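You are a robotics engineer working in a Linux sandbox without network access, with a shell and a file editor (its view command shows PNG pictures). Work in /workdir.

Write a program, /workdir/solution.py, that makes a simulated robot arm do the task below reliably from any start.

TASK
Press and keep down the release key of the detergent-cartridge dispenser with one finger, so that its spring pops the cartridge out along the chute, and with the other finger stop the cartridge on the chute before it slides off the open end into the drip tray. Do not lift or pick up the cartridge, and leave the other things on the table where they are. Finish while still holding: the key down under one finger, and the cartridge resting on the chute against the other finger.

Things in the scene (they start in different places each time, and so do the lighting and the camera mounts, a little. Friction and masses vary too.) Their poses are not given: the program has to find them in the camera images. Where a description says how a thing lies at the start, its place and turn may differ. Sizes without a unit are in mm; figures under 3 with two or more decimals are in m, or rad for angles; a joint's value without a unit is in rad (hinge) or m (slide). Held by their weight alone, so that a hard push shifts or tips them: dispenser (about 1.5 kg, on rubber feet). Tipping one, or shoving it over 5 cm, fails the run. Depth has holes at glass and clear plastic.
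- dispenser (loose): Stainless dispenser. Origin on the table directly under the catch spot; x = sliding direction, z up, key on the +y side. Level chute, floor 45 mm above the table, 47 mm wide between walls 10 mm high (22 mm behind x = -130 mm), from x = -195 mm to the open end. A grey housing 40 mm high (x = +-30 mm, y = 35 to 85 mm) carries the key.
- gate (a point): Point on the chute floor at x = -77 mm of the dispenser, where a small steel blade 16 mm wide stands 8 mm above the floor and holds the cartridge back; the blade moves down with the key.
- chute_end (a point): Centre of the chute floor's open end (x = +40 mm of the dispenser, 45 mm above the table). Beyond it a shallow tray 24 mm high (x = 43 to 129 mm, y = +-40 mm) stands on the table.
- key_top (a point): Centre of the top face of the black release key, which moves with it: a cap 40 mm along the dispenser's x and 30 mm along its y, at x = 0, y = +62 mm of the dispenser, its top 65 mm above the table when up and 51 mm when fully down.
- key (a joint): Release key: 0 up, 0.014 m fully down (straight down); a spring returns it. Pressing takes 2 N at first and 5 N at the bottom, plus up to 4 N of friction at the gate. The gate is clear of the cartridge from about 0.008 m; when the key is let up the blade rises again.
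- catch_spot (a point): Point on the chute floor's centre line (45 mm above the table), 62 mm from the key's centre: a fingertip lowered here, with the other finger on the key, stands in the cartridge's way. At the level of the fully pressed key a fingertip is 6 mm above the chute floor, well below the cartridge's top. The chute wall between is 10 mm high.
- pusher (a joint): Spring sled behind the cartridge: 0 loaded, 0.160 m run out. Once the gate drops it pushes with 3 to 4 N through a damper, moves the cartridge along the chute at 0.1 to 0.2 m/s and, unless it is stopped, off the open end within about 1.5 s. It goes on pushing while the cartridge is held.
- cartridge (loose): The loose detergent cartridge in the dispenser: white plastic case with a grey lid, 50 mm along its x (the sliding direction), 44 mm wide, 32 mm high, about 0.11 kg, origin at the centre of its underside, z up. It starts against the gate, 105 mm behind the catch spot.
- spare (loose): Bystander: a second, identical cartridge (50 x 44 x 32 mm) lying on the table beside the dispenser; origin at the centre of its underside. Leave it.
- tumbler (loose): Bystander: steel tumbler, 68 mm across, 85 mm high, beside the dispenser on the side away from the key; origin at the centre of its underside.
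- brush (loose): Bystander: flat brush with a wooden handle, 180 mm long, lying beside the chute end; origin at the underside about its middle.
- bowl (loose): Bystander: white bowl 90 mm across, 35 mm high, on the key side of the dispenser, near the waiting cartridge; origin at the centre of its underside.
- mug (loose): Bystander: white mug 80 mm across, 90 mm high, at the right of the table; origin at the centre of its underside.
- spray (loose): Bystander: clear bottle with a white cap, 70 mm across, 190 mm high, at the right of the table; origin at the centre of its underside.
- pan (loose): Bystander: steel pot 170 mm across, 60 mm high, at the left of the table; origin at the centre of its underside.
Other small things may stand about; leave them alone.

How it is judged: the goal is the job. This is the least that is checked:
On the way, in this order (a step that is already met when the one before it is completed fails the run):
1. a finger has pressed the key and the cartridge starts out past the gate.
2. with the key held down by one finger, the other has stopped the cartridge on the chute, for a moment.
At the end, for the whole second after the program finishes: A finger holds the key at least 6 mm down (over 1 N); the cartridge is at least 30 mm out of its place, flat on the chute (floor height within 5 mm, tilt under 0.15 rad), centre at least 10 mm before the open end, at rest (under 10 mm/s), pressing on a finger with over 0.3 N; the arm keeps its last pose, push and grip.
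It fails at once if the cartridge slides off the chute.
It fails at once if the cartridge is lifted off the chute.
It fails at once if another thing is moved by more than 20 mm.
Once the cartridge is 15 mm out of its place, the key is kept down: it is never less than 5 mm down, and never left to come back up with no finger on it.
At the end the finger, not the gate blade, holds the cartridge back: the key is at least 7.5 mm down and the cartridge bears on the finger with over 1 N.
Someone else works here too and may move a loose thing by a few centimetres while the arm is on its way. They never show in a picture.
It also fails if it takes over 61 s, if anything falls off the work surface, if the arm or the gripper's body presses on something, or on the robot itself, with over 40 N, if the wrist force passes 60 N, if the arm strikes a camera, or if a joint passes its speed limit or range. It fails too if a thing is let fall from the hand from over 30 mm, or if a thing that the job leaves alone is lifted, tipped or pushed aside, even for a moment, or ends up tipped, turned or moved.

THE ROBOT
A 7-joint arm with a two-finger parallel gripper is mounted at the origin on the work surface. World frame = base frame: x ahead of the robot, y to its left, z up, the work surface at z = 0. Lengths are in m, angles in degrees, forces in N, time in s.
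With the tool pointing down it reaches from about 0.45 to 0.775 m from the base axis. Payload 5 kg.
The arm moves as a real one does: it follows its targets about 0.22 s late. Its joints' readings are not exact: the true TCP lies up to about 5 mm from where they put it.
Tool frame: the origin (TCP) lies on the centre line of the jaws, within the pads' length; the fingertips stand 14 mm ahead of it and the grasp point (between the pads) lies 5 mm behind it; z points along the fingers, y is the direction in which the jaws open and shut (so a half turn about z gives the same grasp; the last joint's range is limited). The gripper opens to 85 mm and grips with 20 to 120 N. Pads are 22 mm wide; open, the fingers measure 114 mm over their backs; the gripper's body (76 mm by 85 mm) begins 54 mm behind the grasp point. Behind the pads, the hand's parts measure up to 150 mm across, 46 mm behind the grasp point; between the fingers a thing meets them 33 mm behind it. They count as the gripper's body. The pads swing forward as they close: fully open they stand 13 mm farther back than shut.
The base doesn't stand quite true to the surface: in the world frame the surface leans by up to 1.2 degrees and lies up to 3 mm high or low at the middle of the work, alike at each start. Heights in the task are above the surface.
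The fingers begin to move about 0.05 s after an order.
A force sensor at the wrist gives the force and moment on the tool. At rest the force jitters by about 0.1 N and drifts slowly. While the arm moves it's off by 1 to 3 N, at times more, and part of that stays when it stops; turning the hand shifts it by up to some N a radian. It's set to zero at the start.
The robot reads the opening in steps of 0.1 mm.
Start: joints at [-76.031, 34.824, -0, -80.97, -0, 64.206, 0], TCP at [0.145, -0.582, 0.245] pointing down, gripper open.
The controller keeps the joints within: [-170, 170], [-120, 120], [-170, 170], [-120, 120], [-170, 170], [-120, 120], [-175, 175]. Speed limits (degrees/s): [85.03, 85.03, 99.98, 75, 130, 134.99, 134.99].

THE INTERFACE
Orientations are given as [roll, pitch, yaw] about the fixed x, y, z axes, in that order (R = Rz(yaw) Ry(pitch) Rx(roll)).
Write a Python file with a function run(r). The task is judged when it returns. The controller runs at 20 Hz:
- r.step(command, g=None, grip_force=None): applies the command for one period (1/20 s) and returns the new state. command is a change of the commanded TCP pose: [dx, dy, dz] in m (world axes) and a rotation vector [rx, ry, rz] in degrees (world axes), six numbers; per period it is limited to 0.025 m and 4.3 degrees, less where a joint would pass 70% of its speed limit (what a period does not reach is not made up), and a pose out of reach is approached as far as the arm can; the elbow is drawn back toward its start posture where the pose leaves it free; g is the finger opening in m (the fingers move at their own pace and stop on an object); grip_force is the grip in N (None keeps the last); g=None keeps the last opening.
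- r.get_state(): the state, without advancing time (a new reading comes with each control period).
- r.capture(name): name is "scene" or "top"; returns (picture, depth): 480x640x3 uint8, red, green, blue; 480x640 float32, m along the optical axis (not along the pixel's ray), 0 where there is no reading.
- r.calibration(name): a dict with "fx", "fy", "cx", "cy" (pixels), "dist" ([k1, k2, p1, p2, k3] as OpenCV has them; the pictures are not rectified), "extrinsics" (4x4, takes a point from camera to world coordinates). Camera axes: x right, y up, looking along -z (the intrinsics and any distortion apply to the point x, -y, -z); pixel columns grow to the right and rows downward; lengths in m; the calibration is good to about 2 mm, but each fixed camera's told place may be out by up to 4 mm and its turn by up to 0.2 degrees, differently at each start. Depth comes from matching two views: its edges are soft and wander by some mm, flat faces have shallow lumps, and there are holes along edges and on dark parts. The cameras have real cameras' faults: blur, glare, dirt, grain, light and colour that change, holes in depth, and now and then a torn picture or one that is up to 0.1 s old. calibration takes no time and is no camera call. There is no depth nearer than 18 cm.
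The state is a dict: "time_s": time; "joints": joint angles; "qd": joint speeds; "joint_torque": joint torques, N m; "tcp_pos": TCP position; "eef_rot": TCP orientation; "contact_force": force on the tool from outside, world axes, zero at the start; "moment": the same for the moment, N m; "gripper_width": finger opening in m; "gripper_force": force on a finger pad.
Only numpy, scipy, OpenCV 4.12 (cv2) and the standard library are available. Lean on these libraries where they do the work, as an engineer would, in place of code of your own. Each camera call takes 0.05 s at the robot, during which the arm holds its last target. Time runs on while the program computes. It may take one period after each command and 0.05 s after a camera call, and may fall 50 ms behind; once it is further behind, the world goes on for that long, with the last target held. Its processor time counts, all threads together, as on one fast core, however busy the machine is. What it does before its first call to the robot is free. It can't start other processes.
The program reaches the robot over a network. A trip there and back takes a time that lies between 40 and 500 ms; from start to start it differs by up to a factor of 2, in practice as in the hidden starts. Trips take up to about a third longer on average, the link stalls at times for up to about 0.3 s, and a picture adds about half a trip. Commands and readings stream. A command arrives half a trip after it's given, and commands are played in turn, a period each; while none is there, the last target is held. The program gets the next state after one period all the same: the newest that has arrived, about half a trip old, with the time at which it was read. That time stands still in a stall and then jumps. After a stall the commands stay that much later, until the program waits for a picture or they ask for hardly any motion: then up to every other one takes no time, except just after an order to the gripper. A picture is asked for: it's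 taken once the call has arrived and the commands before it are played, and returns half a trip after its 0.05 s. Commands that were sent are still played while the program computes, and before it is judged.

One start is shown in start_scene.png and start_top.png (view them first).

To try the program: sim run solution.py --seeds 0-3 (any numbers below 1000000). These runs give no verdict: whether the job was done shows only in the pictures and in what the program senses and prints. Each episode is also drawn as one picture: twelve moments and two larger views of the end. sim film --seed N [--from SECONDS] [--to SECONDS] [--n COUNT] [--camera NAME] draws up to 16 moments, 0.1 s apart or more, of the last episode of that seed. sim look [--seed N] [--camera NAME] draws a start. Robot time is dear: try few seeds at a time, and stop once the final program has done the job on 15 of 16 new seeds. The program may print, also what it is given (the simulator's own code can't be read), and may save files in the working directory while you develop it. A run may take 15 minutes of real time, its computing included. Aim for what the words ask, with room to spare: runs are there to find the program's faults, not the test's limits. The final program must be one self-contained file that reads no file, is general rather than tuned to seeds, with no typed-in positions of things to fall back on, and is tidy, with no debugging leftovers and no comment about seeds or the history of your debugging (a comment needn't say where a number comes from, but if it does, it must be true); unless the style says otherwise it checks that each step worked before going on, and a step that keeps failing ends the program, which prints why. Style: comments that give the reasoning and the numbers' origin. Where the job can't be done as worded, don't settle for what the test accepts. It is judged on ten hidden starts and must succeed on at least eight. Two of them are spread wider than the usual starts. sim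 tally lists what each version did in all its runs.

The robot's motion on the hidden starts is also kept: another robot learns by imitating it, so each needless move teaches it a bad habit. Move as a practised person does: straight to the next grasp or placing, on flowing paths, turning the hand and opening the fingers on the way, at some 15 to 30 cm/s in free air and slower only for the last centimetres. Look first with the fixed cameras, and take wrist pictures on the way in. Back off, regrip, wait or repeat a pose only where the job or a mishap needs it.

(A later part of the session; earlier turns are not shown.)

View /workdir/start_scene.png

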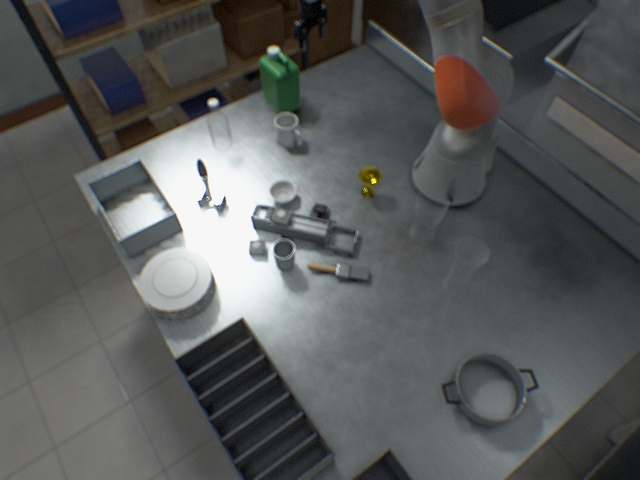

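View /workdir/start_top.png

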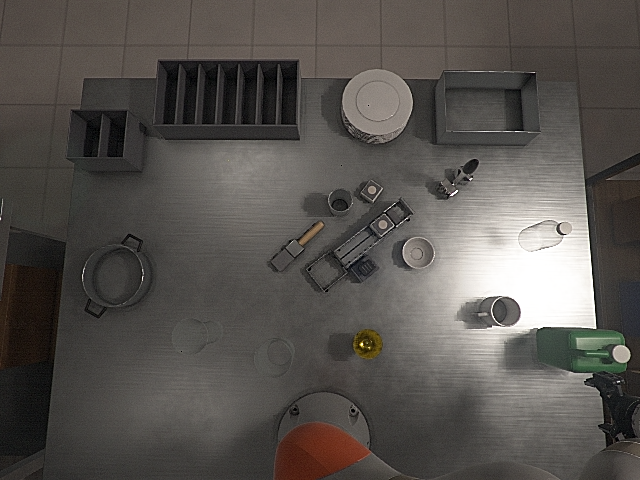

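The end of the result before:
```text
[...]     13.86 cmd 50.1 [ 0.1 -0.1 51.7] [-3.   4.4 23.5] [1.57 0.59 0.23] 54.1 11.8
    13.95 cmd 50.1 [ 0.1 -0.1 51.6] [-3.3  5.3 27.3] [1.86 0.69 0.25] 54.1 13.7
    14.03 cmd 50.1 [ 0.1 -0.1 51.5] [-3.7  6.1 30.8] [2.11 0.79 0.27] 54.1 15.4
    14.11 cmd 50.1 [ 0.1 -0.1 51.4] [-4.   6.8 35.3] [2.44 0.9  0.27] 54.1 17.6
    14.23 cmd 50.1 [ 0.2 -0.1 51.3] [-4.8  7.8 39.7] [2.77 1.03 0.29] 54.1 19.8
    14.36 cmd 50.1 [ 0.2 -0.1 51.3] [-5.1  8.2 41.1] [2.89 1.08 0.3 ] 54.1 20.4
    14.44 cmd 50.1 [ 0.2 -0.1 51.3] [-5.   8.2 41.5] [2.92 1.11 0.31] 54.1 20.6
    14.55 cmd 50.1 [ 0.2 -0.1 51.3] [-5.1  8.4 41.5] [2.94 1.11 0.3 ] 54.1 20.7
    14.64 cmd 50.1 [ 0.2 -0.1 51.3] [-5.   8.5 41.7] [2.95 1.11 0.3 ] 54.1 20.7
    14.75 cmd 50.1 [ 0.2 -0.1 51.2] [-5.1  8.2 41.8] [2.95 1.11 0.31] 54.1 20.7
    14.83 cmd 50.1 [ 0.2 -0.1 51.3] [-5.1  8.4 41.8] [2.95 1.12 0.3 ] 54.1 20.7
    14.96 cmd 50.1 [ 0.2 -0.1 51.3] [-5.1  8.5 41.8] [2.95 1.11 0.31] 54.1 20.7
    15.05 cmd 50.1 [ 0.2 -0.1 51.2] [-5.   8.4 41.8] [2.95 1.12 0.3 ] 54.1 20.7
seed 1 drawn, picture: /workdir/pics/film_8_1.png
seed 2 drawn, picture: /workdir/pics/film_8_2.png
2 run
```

```bash
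cd /workdir; cat > solution.py <<'E'
"""Hold the dispenser's key down with one finger and stop the cartridge with the other.

With the jaws opened to the distance between key and catch spot, one straight downward stroke
does both: the second fingertip is below the cartridge's top before the gate clears.

1. Fit a box model of the dispenser to the depth pictures of both fixed cameras.
2. Swing over in one arc, turning the hand and setting the fingers on the way.
3. Look once more just above the key, since someone may have moved the dispenser meanwhile.
4. Press, measuring the stroke from the first touch, and feel the cartridge arrive.

Units are m, s, N and rad unless noted.
"""
import cv2
import numpy as np
from scipy.interpolate import BSpline
from scipy.optimize import least_squares
from scipy.spatial.transform import Rotation

PERIOD = 0.05

# ---- The dispenser
# Boxes (x0, x1, y0, y1, z0, z1) in its own frame, in mm, from the task's description. Sheet
# thicknesses, back wall and sled are not described; they are estimates that match the depth.
BOXES = 1e-3 * np.array([
    [-195, 40, -26.5, 26.5, 0, 45],      # chute, up to its floor
    [-195, 40, 23.5, 26.5, 45, 55],      # chute walls
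    [-195, 40, -26.5, -23.5, 45, 55],
    [-195, -130, 23.5, 26.5, 55, 67],    # their higher rear parts
    [-195, -130, -26.5, -23.5, 55, 67],
    [-198, -195, -26.5, 26.5, 0, 67],    # back wall
    [-140, -130, -21, 21, 45, 69],       # sled
    [-130, -80, -22, 22, 45, 77],        # cartridge, waiting at the gate
    [-30, 30, 35, 85, 0, 40],            # key housing
    [-20, 20, 47, 77, 40, 65],           # key, up
    [43, 129, 37.5, 40, 0, 24],          # tray rim
    [43, 129, -40, -37.5, 0, 24],
    [43, 45.5, -40, 40, 0, 24],
    [126.5, 129, -40, 40, 0, 24],
], np.float32)
HULL = 1e-3 * np.array([[-215, 145, -55, 100, 0, 80]], np.float32)  # all boxes, with a margin
MIDDLE = -0.035          # x of the middle of its length
KEY_TOP = 0.065
SPAN = 0.062             # from the catch spot to the key's centre

# ---- Seeing
# The part of the table that is searched: all that the arm reaches in front of its base.
AREA = np.array([[0.10, -0.70], [1.00, 0.70]])
CELL = 0.005             # height-map cell, about two pixels at the cameras' 1.2 m
RADIUS = 0.185           # half a template's side: half the dispenser's length and a margin
TALL = 0.090             # higher than the cartridge's top (77 mm) plus noise: not the dispenser
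DEPTH_BLUR = 1.2         # pixels; makes the model's edges about as soft as the measured ones
AGREE = 0.010            # a pixel agrees with the model within twice a good fit's 5 mm rms

# ---- Moving (heights are the fingertips', above the table)
OPENING = 0.054          # SPAN less about one fingertip's thickness centres both tips
TIP = 0.011              # tips ahead of the TCP: 14 mm when shut, a little less at this opening
CRUISE = 0.30            # above the tallest things on the table (a jug, about 0.24 m)
HOVER = 0.095            # above cartridge and tumbler (85 mm), and only 30 mm from the key
SPEED = 0.28
TURN_SPEED = np.radians(60)   # the controller allows 86 degrees/s
RAMP = 0.6               # time to speed up or slow down
WRIST_LIMIT = np.radians(160)  # the last joint ends at 175 degrees

# ---- Pressing
# The gate clears at 8 mm and the key's hard stop is at 14 mm. Against that stop the arm gains
# some 20 N per mm (measured) and its readings come half a second late, so the stroke ends
# between the two instead of on a force threshold.
STROKE = 0.0125
LEAST_STROKE = 0.010
HEIGHT_DOUBT = 0.009     # in the key's height: 5 mm from the arm and 4 mm from the cameras
PRESS_SPEED = 0.02       # 1 mm per reading, which is how well the first touch is located
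STOP_FORCE = 14.0        # above the key's 9 N plus the 3 N the cartridge drags on the finger
CATCH_FORCE = 1.5        # half the least push of the spring sled


class Failure(Exception):
    """A step that did not work, with the reason."""


def planar(pose):
    """The 4x4 transform of a pose (x, y, yaw) on the table."""
    T = np.eye(4)
    T[:3, :3] = Rotation.from_euler("z", pose[2]).as_matrix()
    T[:2, 3] = pose[:2]
    return T


def apply(T, points):
    return points @ T[:3, :3].T + T[:3, 3]


def grow(mask):
    """Widen a mask by three pixels or cells, which covers the soft edges of the depth."""
    return cv2.dilate(mask.astype(np.uint8), np.ones((7, 7), np.uint8)) > 0


def template(yaw):
    """The dispenser's height map around its middle, and the cells that are to be compared."""
    n = round(RADIUS / CELL)
    v, u = np.mgrid[-n:n + 1, -n:n + 1] * CELL
    x = MIDDLE + u * np.cos(yaw) + v * np.sin(yaw)
    y = v * np.cos(yaw) - u * np.sin(yaw)
    height = np.zeros(x.shape, np.float32)
    for x0, x1, y0, y1, _, z1 in BOXES:
        height[(x >= x0) & (x <= x1) & (y >= y0) & (y <= y1) & (height < z1)] = z1
    return height, grow(height > 0).astype(np.float32)


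TEMPLATES = {yaw: template(yaw) for yaw in np.radians(np.arange(0, 360, 6))}


def search(points, near):
    """Coarse pose by template matching: anywhere, or within 90 mm and 30 degrees of `near`."""
    (low, high), yaws = AREA, list(TEMPLATES)
    if near is not None:
        middle = apply(planar(near), np.array([MIDDLE, 0, 0]))[:2]
        low, high = middle - RADIUS - 0.09, middle + RADIUS + 0.09
        yaws = [yaw for yaw in yaws if np.cos(yaw - near[2]) > np.cos(np.radians(30))]

    x, y, z = points.reshape(-1, 3).T
    keep = (x > low[0]) & (x < high[0]) & (y > low[1]) & (y < high[1]) & (z < TALL)
    columns, rows = ((high - low) / CELL).astype(int) + 1
    grid = np.full((rows, columns), -np.inf, np.float32)
    cells = ((y[keep] - low[1]) / CELL).astype(int), ((x[keep] - low[0]) / CELL).astype(int)
    np.maximum.at(grid, cells, z[keep])
    seen, grid = np.isfinite(grid).astype(np.float32), np.maximum(grid, 0)

    def match(yaw):
        # Sum of h^2 / 2 - (grid - h)^2 over the seen cells: a cell at the model's height h
        # counts for the pose, one at another height against it, a hidden one not at all.
        h, mask = TEMPLATES[yaw]
        terms = (grid, 2 * h), (grid ** 2, -mask), (seen, -h ** 2 / 2)
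        _, score, _, corner = cv2.minMaxLoc(
            sum(cv2.matchTemplate(a, b, cv2.TM_CCORR) for a, b in terms))
        return score, yaw, low + (np.array(corner) + len(h) / 2) * CELL

    _, yaw, middle = max(map(match, yaws), key=lambda found: found[0])
    return np.r_[middle - MIDDLE * np.array([np.cos(yaw), np.sin(yaw)]), yaw]


def cast(origin, rays, pose, boxes):
    """The height at which each ray meets the boxes placed at `pose`; 0 where it misses them."""
    inverse = np.linalg.inv(planar(pose)).astype(np.float32)
    o, d = apply(inverse, origin), inverse[:3, :3] @ rays.reshape(-1, 3).T
    d[d == 0] = 1e-9
    enter, leave = 0, np.inf
    for k in range(3):
        a, b = (boxes[:, 2 * k, None] - o[k]) / d[k], (boxes[:, 2 * k + 1, None] - o[k]) / d[k]
        enter, leave = np.maximum(enter, np.minimum(a, b)), np.minimum(leave, np.maximum(a, b))
    distance = np.where(enter < leave, enter, np.inf).min(axis=0)
    return np.maximum(o[2] + distance * d[2], 0).reshape(rays.shape[:-1])


class Camera:
    """A fixed camera. It measures in the frame of the table plane as it sees that plane, which
    removes the table's lean and the camera's own error in height and tilt."""

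    def __init__(self, r, name):
        self.r, self.name = r, name
        c = r.calibration(name)
        K = np.array([[c["fx"], 0, c["cx"]], [0, c["fy"], c["cy"]], [0, 0, 1]])
        pixels = np.mgrid[:640, :480].T.reshape(-1, 1, 2).astype(np.float32)
        xy = cv2.undistortPoints(pixels, K, np.asarray(c["dist"])).reshape(480, 640, 2)
        rays = np.dstack([xy[..., 0], -xy[..., 1], -np.ones_like(xy[..., 0])])
        T = np.asarray(c["extrinsics"], np.float32)
        self.world_origin, self.world_rays = T[:3, 3], rays @ T[:3, :3].T
        self.table = self.origin = self.rays = None
        self.pose = None     # the dispenser's (x, y, yaw) in the table frame, as last accepted

    def level(self, depth):
        """Fit the table plane, narrowing the band until only the table itself is left in it."""
        depth, rays = depth[::4, ::4], self.world_rays[::4, ::4]
        p = (self.world_origin + rays * depth[..., None])[depth > 0]
        p = p[np.all((p[:, :2] > AREA[0]) & (p[:, :2] < AREA[1]), axis=1)]
        A, plane = np.c_[p[:, :2], np.ones(len(p))], np.zeros(3)
        for band in (0.03, 0.012, 0.006, 0.005):
            inside = np.abs(p[:, 2] - A @ plane) < band
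            plane = np.linalg.lstsq(A[inside], p[inside, 2], rcond=None)[0]
        self.table = np.eye(4)
        lean = Rotation.align_vectors([[-plane[0], -plane[1], 1]], [[0, 0, 1]])[0]
        self.table[:3, :3], self.table[2, 3] = lean.as_matrix(), plane[2]
        inverse = np.linalg.inv(self.table).astype(np.float32)
        self.origin = apply(inverse, self.world_origin)
        self.rays = self.world_rays @ inverse[:3, :3].T

    def refine(self, points, pose):
        """Fit the rendered model to the picture. Returns the pose, how many of the model's
        pixels are in view, and the share of those that agree with it."""
        hull = cast(self.origin, self.rays[::4, ::4], pose, HULL) > 0
        if not hull.any():
            return pose, 0, 0.0
        x, y, w, h = 4 * np.array(cv2.boundingRect(hull.astype(np.uint8)))
        rays, measured = self.rays[y:y + h, x:x + w], points[y:y + h, x:x + w, 2]
        region = grow(cast(self.origin, rays, pose, BOXES) > 0)
        valid = region & np.isfinite(measured) & ~grow(measured > TALL)  # the arm hides a part
        if not valid.any():
            return pose, 0, 0.0
        rays, measured = rays[region], measured[valid]

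        def model(p):
            image = np.zeros(region.shape, np.float32)
            image[region] = cast(self.origin, rays, p, BOXES)
            return cv2.GaussianBlur(image, (0, 0), DEPTH_BLUR)[valid]

        # The rendering changes in whole pixels, so its slopes need steps of about half a pixel.
        steps = np.array([0.0015, 0.0015, 0.012])

        def slopes(p):
            changes = [model(p + step) - model(p - step) for step in np.diag(steps)]
            return np.column_stack(changes) / (2 * steps)

        fit = least_squares(lambda p: model(p) - measured, pose, slopes, x_scale=steps,
                            loss="soft_l1", f_scale=AGREE / 2, max_nfev=8, ftol=3e-3, gtol=None)
        errors = fit.fun[model(fit.x) > 2 * AGREE]
        return fit.x, len(errors), np.count_nonzero(np.abs(errors) < AGREE) / max(len(errors), 1)

    def find(self, near=None):
        """The dispenser's pose in a new picture; a spoilt picture is taken again."""
        for _ in range(4):
            depth = self.r.capture(self.name)[1]
            if self.pose is None:
                self.level(depth)
            points = self.origin + self.rays * np.where(depth > 0, depth, np.nan)[..., None]
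            pose, pixels, share = self.refine(points, search(points, near))
            # In full view the model covers about 2000 pixels, of which about 90 % agree.
            if pixels > 250 and share > 0.7:
                return pose
        raise Failure(f"the {self.name} camera does not find the dispenser "
                      f"({share:.0%} of {pixels} pixels agree with its model)")


def differ(a, b, distance, degrees):
    return np.linalg.norm(a[:2] - b[:2]) > distance or np.cos(a[2] - b[2]) < np.cos(np.radians(degrees))


def locate(top, scene):
    """The dispenser's frame in the world: the mean of both cameras', whose errors are independent."""
    for _ in range(3):
        top.pose = top.find()
        scene.pose = scene.find(top.pose)
        # Each camera may be out by 10 mm: 4 mm in place, 0.2 degrees at 1.2 m, 2 mm calibration.
        if not differ(top.pose, scene.pose, 0.020, 5):
            frames = np.array([camera.table @ planar(camera.pose) for camera in (top, scene)])
            frame = frames.mean(axis=0)
            frame[:3, :3] = Rotation.from_matrix(frames[:, :3, :3]).mean().as_matrix()
            return frame
    raise Failure("the two cameras disagree about where the dispenser is")


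class Arm:
    """Keeps the commanded pose, since commands are changes and the readings trail them."""

    def __init__(self, r):
        self.r = r
        self.state = r.get_state()
        self.pos, self.rot = self.reading()

    def reading(self):
        return (np.array(self.state["tcp_pos"]),
                Rotation.from_euler("xyz", self.state["eef_rot"], degrees=True))

    def step(self, pos, rot, opening=None):
        change = np.r_[pos - self.pos, (rot * self.rot.inv()).as_rotvec(degrees=True)]
        self.state = self.r.step(change, opening)
        self.pos, self.rot = pos, rot

    def follow(self, path, rot):
        """Run along a polyline with soft ends, turning to `rot` and setting the fingers."""
        along = np.r_[0, np.cumsum(np.linalg.norm(np.diff(path, axis=0), axis=1))]
        start, turn = self.rot, (rot * self.rot.inv()).as_rotvec()
        # The eased turn peaks at 1.5 times its mean rate; the two ramps cost one RAMP of time.
        duration = RAMP + max(along[-1] / SPEED, 1.5 * np.linalg.norm(turn) / TURN_SPEED)
        t = np.arange(PERIOD / 2, duration, PERIOD)
        speed = np.sin(np.pi / 2 * np.minimum(np.minimum(t, duration - t) / RAMP, 1)) ** 2
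        for share in np.cumsum(speed) / speed.sum():
            pos = np.array([np.interp(share * along[-1], along, axis) for axis in path.T])
            eased = share ** 2 * (3 - 2 * share)
            # Closing moves the tips downward, so it waits until the hand has gained height.
            self.step(pos, Rotation.from_rotvec(eased * turn) * start,
                      OPENING if share > 0.25 else None)

    def arrived(self):
        """Whether the hand is where it was sent, allowing for the last millimetres of its lag."""
        self.state = self.r.get_state()
        pos, rot = self.reading()
        return (np.linalg.norm(pos - self.pos) < 0.012
                and (rot * self.rot.inv()).magnitude() < np.radians(3)
                and abs(self.state["gripper_width"] - OPENING) < 0.003)

    def settle(self):
        """Wait out lag and link delay, then take the reading as the commanded pose."""
        for _ in range(round(1.2 / PERIOD)):
            self.step(self.pos, self.rot)
        self.pos, self.rot = self.reading()


def tcp_at(frame, height):
    """The TCP that puts the fingertips at `height`, over the key and the catch spot."""
    return apply(frame, np.array([0, SPAN / 2, height + TIP]))


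def hand_rotation(arm, frame):
    """Fingers down and jaws across the chute: the nearer of the two turns the wrist can make."""
    def azimuth(p):
        return np.arctan2(p[1], p[0])

    def cost(rot):
        # With the tool down, the last joint takes up the base's swing less the hand's turn.
        turn = (rot * arm.rot.inv()).as_rotvec()[2]
        swing = azimuth(frame[:2, 3]) - azimuth(arm.pos)
        wrist = np.radians(arm.state["joints"][6]) + swing - turn
        return abs(wrist) > WRIST_LIMIT, abs(turn)

    base = Rotation.from_matrix(frame[:3, :3])
    return min((base * Rotation.from_euler("xz", [np.pi, yaw]) for yaw in (0, np.pi)), key=cost)


def arc(start, end):
    """A path that sets off upward, crosses the table at CRUISE and comes down vertically. It is
    laid out in polar coordinates about the base: a chord would cut inside the arm's reach."""
    a, b = (np.array([np.hypot(x, y), np.arctan2(y, x), z]) for x, y, z in (start, end))
    high = [np.r_[(a + share * (b - a))[:2], CRUISE + TIP] for share in (0, 0.25, 0.7, 1)]
    spline = BSpline(np.r_[0, 0, 0, np.linspace(0, 1, 4), 1, 1, 1], [a, *high, b], 3)
    radius, angle, z = spline(np.linspace(0, 1, 300)).T
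    return np.c_[radius * np.cos(angle), radius * np.sin(angle), z]


def line_up(arm, scene, frame):
    """From above the key, make sure the dispenser is still there; follow it if it is not.
    Only the scene camera can tell, as the arm now stands in the top camera's view."""
    for _ in range(5):
        pose = scene.find(scene.pose)
        # Half hidden by the hand, the fit wanders by 2 to 3 mm, so a small change is only noise.
        if differ(pose, scene.pose, 0.005, 4):
            # Taking over the change alone keeps the benefit of the two cameras' mean.
            frame = frame @ np.linalg.inv(planar(scene.pose)) @ planar(pose)
            scene.pose = pose
            print("The dispenser has been moved; following it.")
        elif arm.arrived():
            return frame
        else:
            arm.settle()
        arm.follow(np.array([arm.pos, tcp_at(frame, HOVER)]), hand_rotation(arm, frame))
    raise Failure("the hand could not be lined up over the key")


class Press:
    """The downward stroke, in the dispenser's frame."""

    def __init__(self, arm, frame):
        self.arm, self.frame, self.inverse = arm, frame, np.linalg.inv(frame)
        self.target = HOVER              # commanded height of the fingertips
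        self.height = HOVER              # their height in the newest reading
        # The key's top lies between the lowest reading without touch and the next one with it.
        self.free, self.touch = KEY_TOP + HEIGHT_DOUBT, None
        self.load = self.zero = self.wrench()

    def wrench(self):
        state = self.arm.state
        return np.array([state["contact_force"], state["moment"]]) @ self.frame[:3, :3]

    def go(self, target):
        """Command one period, and take in the reading that comes back."""
        self.target = target
        self.arm.step(tcp_at(self.frame, target), self.arm.rot)
        self.height = apply(self.inverse, self.arm.reading()[0])[2] - TIP
        self.load = self.wrench() - self.zero
        # The pads read 0 in free air and over 1 N on the key. The wrist sensor, which is off by
        # up to 3 N in motion, only backs them up, and it is zeroed anew up to the first touch.
        if self.arm.state["gripper_force"] < 0.5 and self.load[0, 2] < 5:
            self.free, self.touch = min(self.free, self.height), None
            self.zero = self.zero + 0.2 * self.load
        elif self.touch is None:
            self.touch = self.height

    def push_key(self):
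        """Press the key down; returns False if there is no key where it should be."""
        speed = 0.0
        lowest_top = KEY_TOP - HEIGHT_DOUBT
        for _ in range(round(10 / PERIOD)):
            # Never more than STROKE below a height known to be free: however late the readings
            # are, the key cannot be driven into its stop.
            goal = self.free - STROKE
            if self.touch is None:
                goal = max(goal, lowest_top)     # any lower, a finger could meet a chute wall
                if self.height < lowest_top + 0.0005:
                    return False
            elif self.touch > KEY_TOP + HEIGHT_DOUBT or self.load[0, 2] > STOP_FORCE:
                raise Failure("a finger has met something other than the key")
            elif self.target - goal < 0.0002:
                return True
            # Speed up softly, be at PRESS_SPEED by the highest the key can be, and ease in.
            above = max(self.target - KEY_TOP - HEIGHT_DOUBT, 0)
            speed = min(speed + 0.4 * PERIOD, PRESS_SPEED + 4 * above, 7 * (self.target - goal))
            self.go(self.target - speed * PERIOD)
        raise Failure("the arm did not complete the stroke")

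    def deepen(self):
        """A stall of the link at the first touch leaves the key's top in doubt. Then creep on
        until the key is surely LEAST_STROKE down, or its stop is felt."""
        for _ in range(round(12 / PERIOD)):
            if self.touch is None:
                raise Failure("the finger has lost the key")
            if self.load[0, 2] > STOP_FORCE:
                for target in np.linspace(self.target, self.height + 0.001, 6):
                    self.go(target)
                return
            if self.target < self.touch - LEAST_STROKE + 0.0001:
                return
            # Leading the reading by 0.7 mm at most bounds the push on the stop to about 15 N more.
            goal = max(self.touch - LEAST_STROKE, self.height - 0.0007)
            self.go(min(self.target, goal))
        raise Failure("the key does not go down far enough")

    def cartridge_push(self):
        """The force along the chute on the catching finger. Friction on the key takes up part of
        it, but the moment about the hand's axis tells the two fingers' shares apart."""
        return self.load[0, 0] / 2 + self.load[1, 2] / SPAN

    def await_catch(self):
        """Hold until the arm is still and the cartridge has leant on the finger for 0.3 s."""
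        since = None
        for _ in range(round(4 / PERIOD)):       # the slowest cartridge needs under 1 s
            self.go(self.target)
            now = self.arm.state["time_s"]
            if self.touch is None or self.cartridge_push() < CATCH_FORCE:
                since = None
            elif since is None:
                since = now
            elif now - since > 0.3 and abs(self.height - self.target) < 0.0006:
                return
        raise Failure("the key is pressed, but no cartridge is felt on the other finger")


def run(r):
    arm, top, scene = Arm(r), Camera(r, "top"), Camera(r, "scene")
    try:
        frame = locate(top, scene)
        arm.follow(arc(arm.pos, tcp_at(frame, HOVER)), hand_rotation(arm, frame))
        for _ in range(3):
            frame = line_up(arm, scene, frame)
            press = Press(arm, frame)
            if press.push_key():
                break
            # Nothing was touched, so the cartridge is still behind the gate: it is safe to rise.
            print("No key under the finger; looking again.")
            arm.follow(np.array([arm.pos, tcp_at(frame, HOVER)]), arm.rot)
        else:
            raise Failure("the finger keeps missing the key")
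        press.deepen()
        press.await_catch()
    except Failure as reason:
        # The arm stays as it is: letting the key up could set a half-released cartridge free.
        print(f"Stopped: {reason}.")
        return
    print(f"Holding: key {1e3 * (press.touch - press.height):.1f} to "
          f"{1e3 * (press.free - press.height):.1f} mm down, "
          f"cartridge pushing with {press.cartridge_push():.1f} N.")
E
cat > t2.py <<'E'
import pickle,glob,time
from solution import *
import solution
cv2.setNumThreads(1)
class R:
    def __init__(s,cal): s.cal=cal
    def calibration(s,n): return s.cal[n]
    def capture(s,n): return s.next
o=Camera.refine
def ref(s,p,q):
    x=o(s,p,q); print('   ',s.name,np.round(q*[1e3,1e3,57.3],1),np.round(x[0]*[1e3,1e3,57.3],1),x[1],round(x[2],2)); return x
Camera.refine=ref
for f in sorted(glob.glob('data/g*.pkl')):
    g=pickle.load(open(f,'rb')); r=R(g['cal']); print(f)
    for n in ('top','scene'):
        c=Camera(r,n); r.next=g[n][0]; t=time.time(); c.find(); print(time.time()-t)
rng=np.random.default_rng(0)
for f in sorted(glob.glob('data/e*.pkl')):
    g=pickle.load(open(f,'rb')); r=R(g['cal']); print(f)
    c=Camera(r,'scene'); r.next=g['caps'][1][2]; c.pose=c.find(); r.next=g['caps'][2][2]
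    for i in range(5): c.find(c.pose+rng.uniform(-1,1,3)*[.05,.05,.3])
    c=Camera(r,'top'); r.next=g['caps'][0][2]; c.pose=c.find()
    d=r.next[1]; p=(c.origin+c.rays*d[...,None])[d>0]; m=(p[:,0]>.22)&(p[:,0]<.8)&(p[:,1]<0)&(p[:,1]>-.7)&(p[:,2]>.2); print('tall',np.percentile(p[m],[1,50,99],axis=0))
E
OMP_NUM_THREADS=1 python3 t2.py
```

```text
data/g1799214734106.pkl
    top [ 545.9 -121.5   48. ] [ 545.5 -120.4   47.4] 2329 0.92
0.3362765312194824
    scene [ 535.9 -116.5   48. ] [ 534.1 -122.8   46.5] 1639 0.92
0.25165700912475586
data/g1799214734724.pkl
    top [504.1 233.5 132. ] [504.4 231.8 132.7] 2355 0.88
0.23833465576171875
    scene [514.1 228.5 132. ] [509.8 227.6 132.9] 2429 0.89
0.23203659057617188
data/g1799214735652.pkl
    top [603.8 -72.7  96. ] [599.3 -71.7  98.9] 2255 0.88
0.24338364601135254
    scene [608.8 -67.7  96. ] [600.3 -69.6  99.2] 1926 0.92
0.2590463161468506
data/g1799214736517.pkl
    top [638.1 -54.2  54. ] [638.3 -57.4  53.9] 2301 0.9
0.26378655433654785
    scene [633.1 -54.2  54. ] [632.  -53.8  54.5] 1725 0.91
0.23769545555114746
data/e1799215042670.pkl
    scene [514.1 228.5 132. ] [509.5 228.1 133.1] 2527 0.92
    scene [513.3 227.5 132. ] [509.7 228.5 133.1] 2176 0.91
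    scene [514.7 229.  132. ] [509.7 228.6 133. ] 2175 0.92
    scene [513.8 229.6 132. ] [509.8 228.5 133. ] 2175 0.91
    scene [512.4 231.7 132. ] [509.7 228.6 133. ] 2175 0.91
    scene [516.5 227.9 132. ] [509.8 228.5 133. ] 2172 0.92
    top [504.1 233.5 132. ] [504.4 231.8 132.7] 2355 0.88
tall [[ 0.22932375 -0.68006146  0.2004223 ]
 [ 0.24979417 -0.64335322  0.20934373]
 [ 0.69600904 -0.34509254  0.22538804]]
data/e1799215043360.pkl
    scene [633.1 -54.2  54. ] [632.2 -53.7  54. ] 1716 0.92
    scene [633.  -50.4  54. ] [632.1 -53.7  54.8] 889 0.96
    scene [632.6 -52.1  54. ] [632.1 -53.6  54.9] 884 0.96
    scene [634.8 -50.9  54. ] [631.1 -53.2  55.4] 885 0.95
    scene [635.5 -47.7  54. ] [632.  -53.8  55.1] 884 0.95
    scene [635.5 -49.4  54. ] [632.  -53.7  55.2] 884 0.96
    top [638.1 -54.2  54. ] [638.3 -57.4  53.9] 2301 0.9
tall [[ 0.22043993 -0.68403701  0.20048941]
 [ 0.25423196 -0.63494408  0.2101742 ]
 [ 0.70128043 -0.35575797  0.32683473]]
```

```bash
cd /workdir; python3 - <<'E'
s=open('solution.py').read()
s=s.replace('''            elif self.touch > KEY_TOP + HEIGHT_DOUBT or self.load[0, 2] > STOP_FORCE:
                raise Failure("a finger has met something other than the key")
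            elif self.target - goal < 0.0002:
''','''            elif self.target - goal < 0.0002 or self.load[0, 2] > STOP_FORCE:
''')
s=s.replace("STOP_FORCE = 14.0        # above the key's 9 N plus the 3 N the cartridge drags on the finger","STOP_FORCE = 16.0        # well above the key's 9 N plus the 3 N the cartridge drags on the finger")
s=s.replace('''until the key is surely LEAST_STROKE down, or its stop is felt."""''','''until the key is surely LEAST_STROKE down; if a hard stop is felt, ease off it by 1 mm."""''')
s=s.replace("the model covers about 2000 pixels","the model covers about 2000 pixels")
open('solution.py','w').write(s)
E
cat > wrap.txt <<'E'

import pickle,time
_run=run
def run(r):
    log=[];caps=[];pr=[]
    class W:
        def calibration(s,n): return r.calibration(n)
        def get_state(s): return r.get_state()
        def capture(s,n):
            x=r.capture(n); caps.append((n,r.get_state()['time_s'],x)); return x
        def step(s,c,g=None):
            x=r.step(c,g); log.append((c,x)); return x
    o=Camera.refine
    def ref(s,p,q):
        x=o(s,p,q); print('%.2f'%caps[-1][1],s.name,np.round(x[0]*[1e3,1e3,57.3],1),x[1],round(x[2],2)); return x
    Camera.refine=ref
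    og=Press.go
    def go(s,t):
        og(s,t); pr.append((s.arm.state['time_s'],t*1e3,s.height*1e3,*s.load[0],s.cartridge_push(),s.arm.state['gripper_force'],s.free*1e3))
    Press.go=go
    _run(W())
    if pr: print('press %.2f-%.2f'%(pr[0][0],pr[-1][0]),'top %.1f'%pr[-1][-1],'F',np.round(pr[-1][3:6],1),'q7 %.0f'%log[-1][1]['joints'][6])
    W().capture('scene')
    pickle.dump(dict(caps=caps,log=log,pr=pr,cal={n:r.calibration(n) for n in ('top','scene')}),open('data/w%d.pkl'%(time.time_ns()//1000000),'wb'))
E
cat solution.py wrap.txt > dev.py; sim run dev.py --seeds 0-5
```

```text
seed 0: ran (9.47 s, 0.07 s of it while the program computed)
  peaks (forces smoothed over 0.04 s; joint_speed as a share of its limit): {'wrist_N': 7.75, 'joint_speed': 0.42}
  printed:
    0.33 top [ 545.5 -120.4   47.4] 2329 0.92
    0.86 scene [ 534.8 -122.5   47. ] 1620 0.91
    4.91 scene [ 534.5 -123.1   47.3] 821 0.91
    Holding: key 10.8 to 12.2 mm down, cartridge pushing with 3.0 N.
    press 4.94-7.56 top 65.7 F [-0.7  1.   7.5] q7 121
seed 1: ran (10.59 s, 0.07 s of it while the program computed)
  peaks (forces smoothed over 0.04 s; joint_speed as a share of its limit): {'wrist_N': 8.1, 'joint_speed': 0.31}
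  printed:
    0.32 top [504.4 231.8 132.7] 2355 0.88
    0.87 scene [509.5 228.2 132.9] 2522 0.9
    5.99 scene [509.9 228.5 132.8] 2152 0.9
    Holding: key 11.4 to 12.2 mm down, cartridge pushing with 3.2 N.
    press 6.05-8.66 top 65.6 F [1.1 1.6 7.7] q7 73
seed 2: ran (11.29 s, 0.07 s of it while the program computed)
  peaks (forces smoothed over 0.04 s; joint_speed as a share of its limit): {'wrist_N': 7.69, 'joint_speed': 0.35}
  printed:
    0.49 top [638.3 -57.4  53.9] 2301 0.9
    1.26 scene [632.2 -53.9  54.1] 1741 0.92
    5.97 scene [632.5 -54.2  55.8] 744 0.95
    Holding: key 11.4 to 12.1 mm down, cartridge pushing with 2.9 N.
    press 6.01-9.02 top 65.3 F [-0.9  1.3  7.2] q7 121
seed 3: ran (10.99 s, 0.09 s of it while the program computed)
  peaks (forces smoothed over 0.04 s; joint_speed as a share of its limit): {'wrist_N': 8.28, 'joint_speed': 0.3}
  printed:
    0.46 top [599.3 -71.7  98.9] 2255 0.88
    1.27 scene [600.2 -69.4  99.9] 1933 0.91
    5.72 scene [601.2 -69.9  99. ] 1710 0.93
    Holding: key 10.5 to 12.2 mm down, cartridge pushing with 3.2 N.
    press 5.77-8.69 top 66.2 F [1.4 2.2 7.6] q7 73
seed 4: ran (10.02 s, 0.16 s of it while the program computed)
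  peaks (forces smoothed over 0.04 s; joint_speed as a share of its limit): {'wrist_N': 7.37, 'joint_speed': 0.37}
  printed:
    0.39 top [602.7 -45.5  52.5] 2239 0.89
    0.97 scene [602.8 -41.4  53.4] 1719 0.9
    5.49 scene [602.9 -41.9  53.2] 842 0.95
    Holding: key 11.2 to 12.2 mm down, cartridge pushing with 2.7 N.
    press 5.55-8.11 top 66.2 F [-0.7  1.3  6.7] q7 124
seed 5: ran (10.62 s, 0.08 s of it while the program computed)
  peaks (forces smoothed over 0.04 s; joint_speed as a share of its limit): {'wrist_N': 7.45, 'joint_speed': 0.31}
  printed:
    0.34 top [586.7 165.2  71.7] 2239 0.87
    0.92 scene [587.  164.   71.9] 2148 0.93
    6.03 scene [587.3 163.4  72.2] 1569 0.94
    Holding: key 11.2 to 12.2 mm down, cartridge pushing with 3.1 N.
    press 6.10-8.67 top 66.6 F [-0.   1.4  7.4] q7 125
seed 0 drawn, picture: /workdir/pics/film_14_0.png
seed 1 drawn, picture: /workdir/pics/film_14_1.png
seed 2 drawn, picture: /workdir/pics/film_14_2.png
seed 3 drawn, picture: /workdir/pics/film_14_3.png
seed 4 drawn, picture: /workdir/pics/film_14_4.png
seed 5 drawn, picture: /workdir/pics/film_14_5.png
6 run
```

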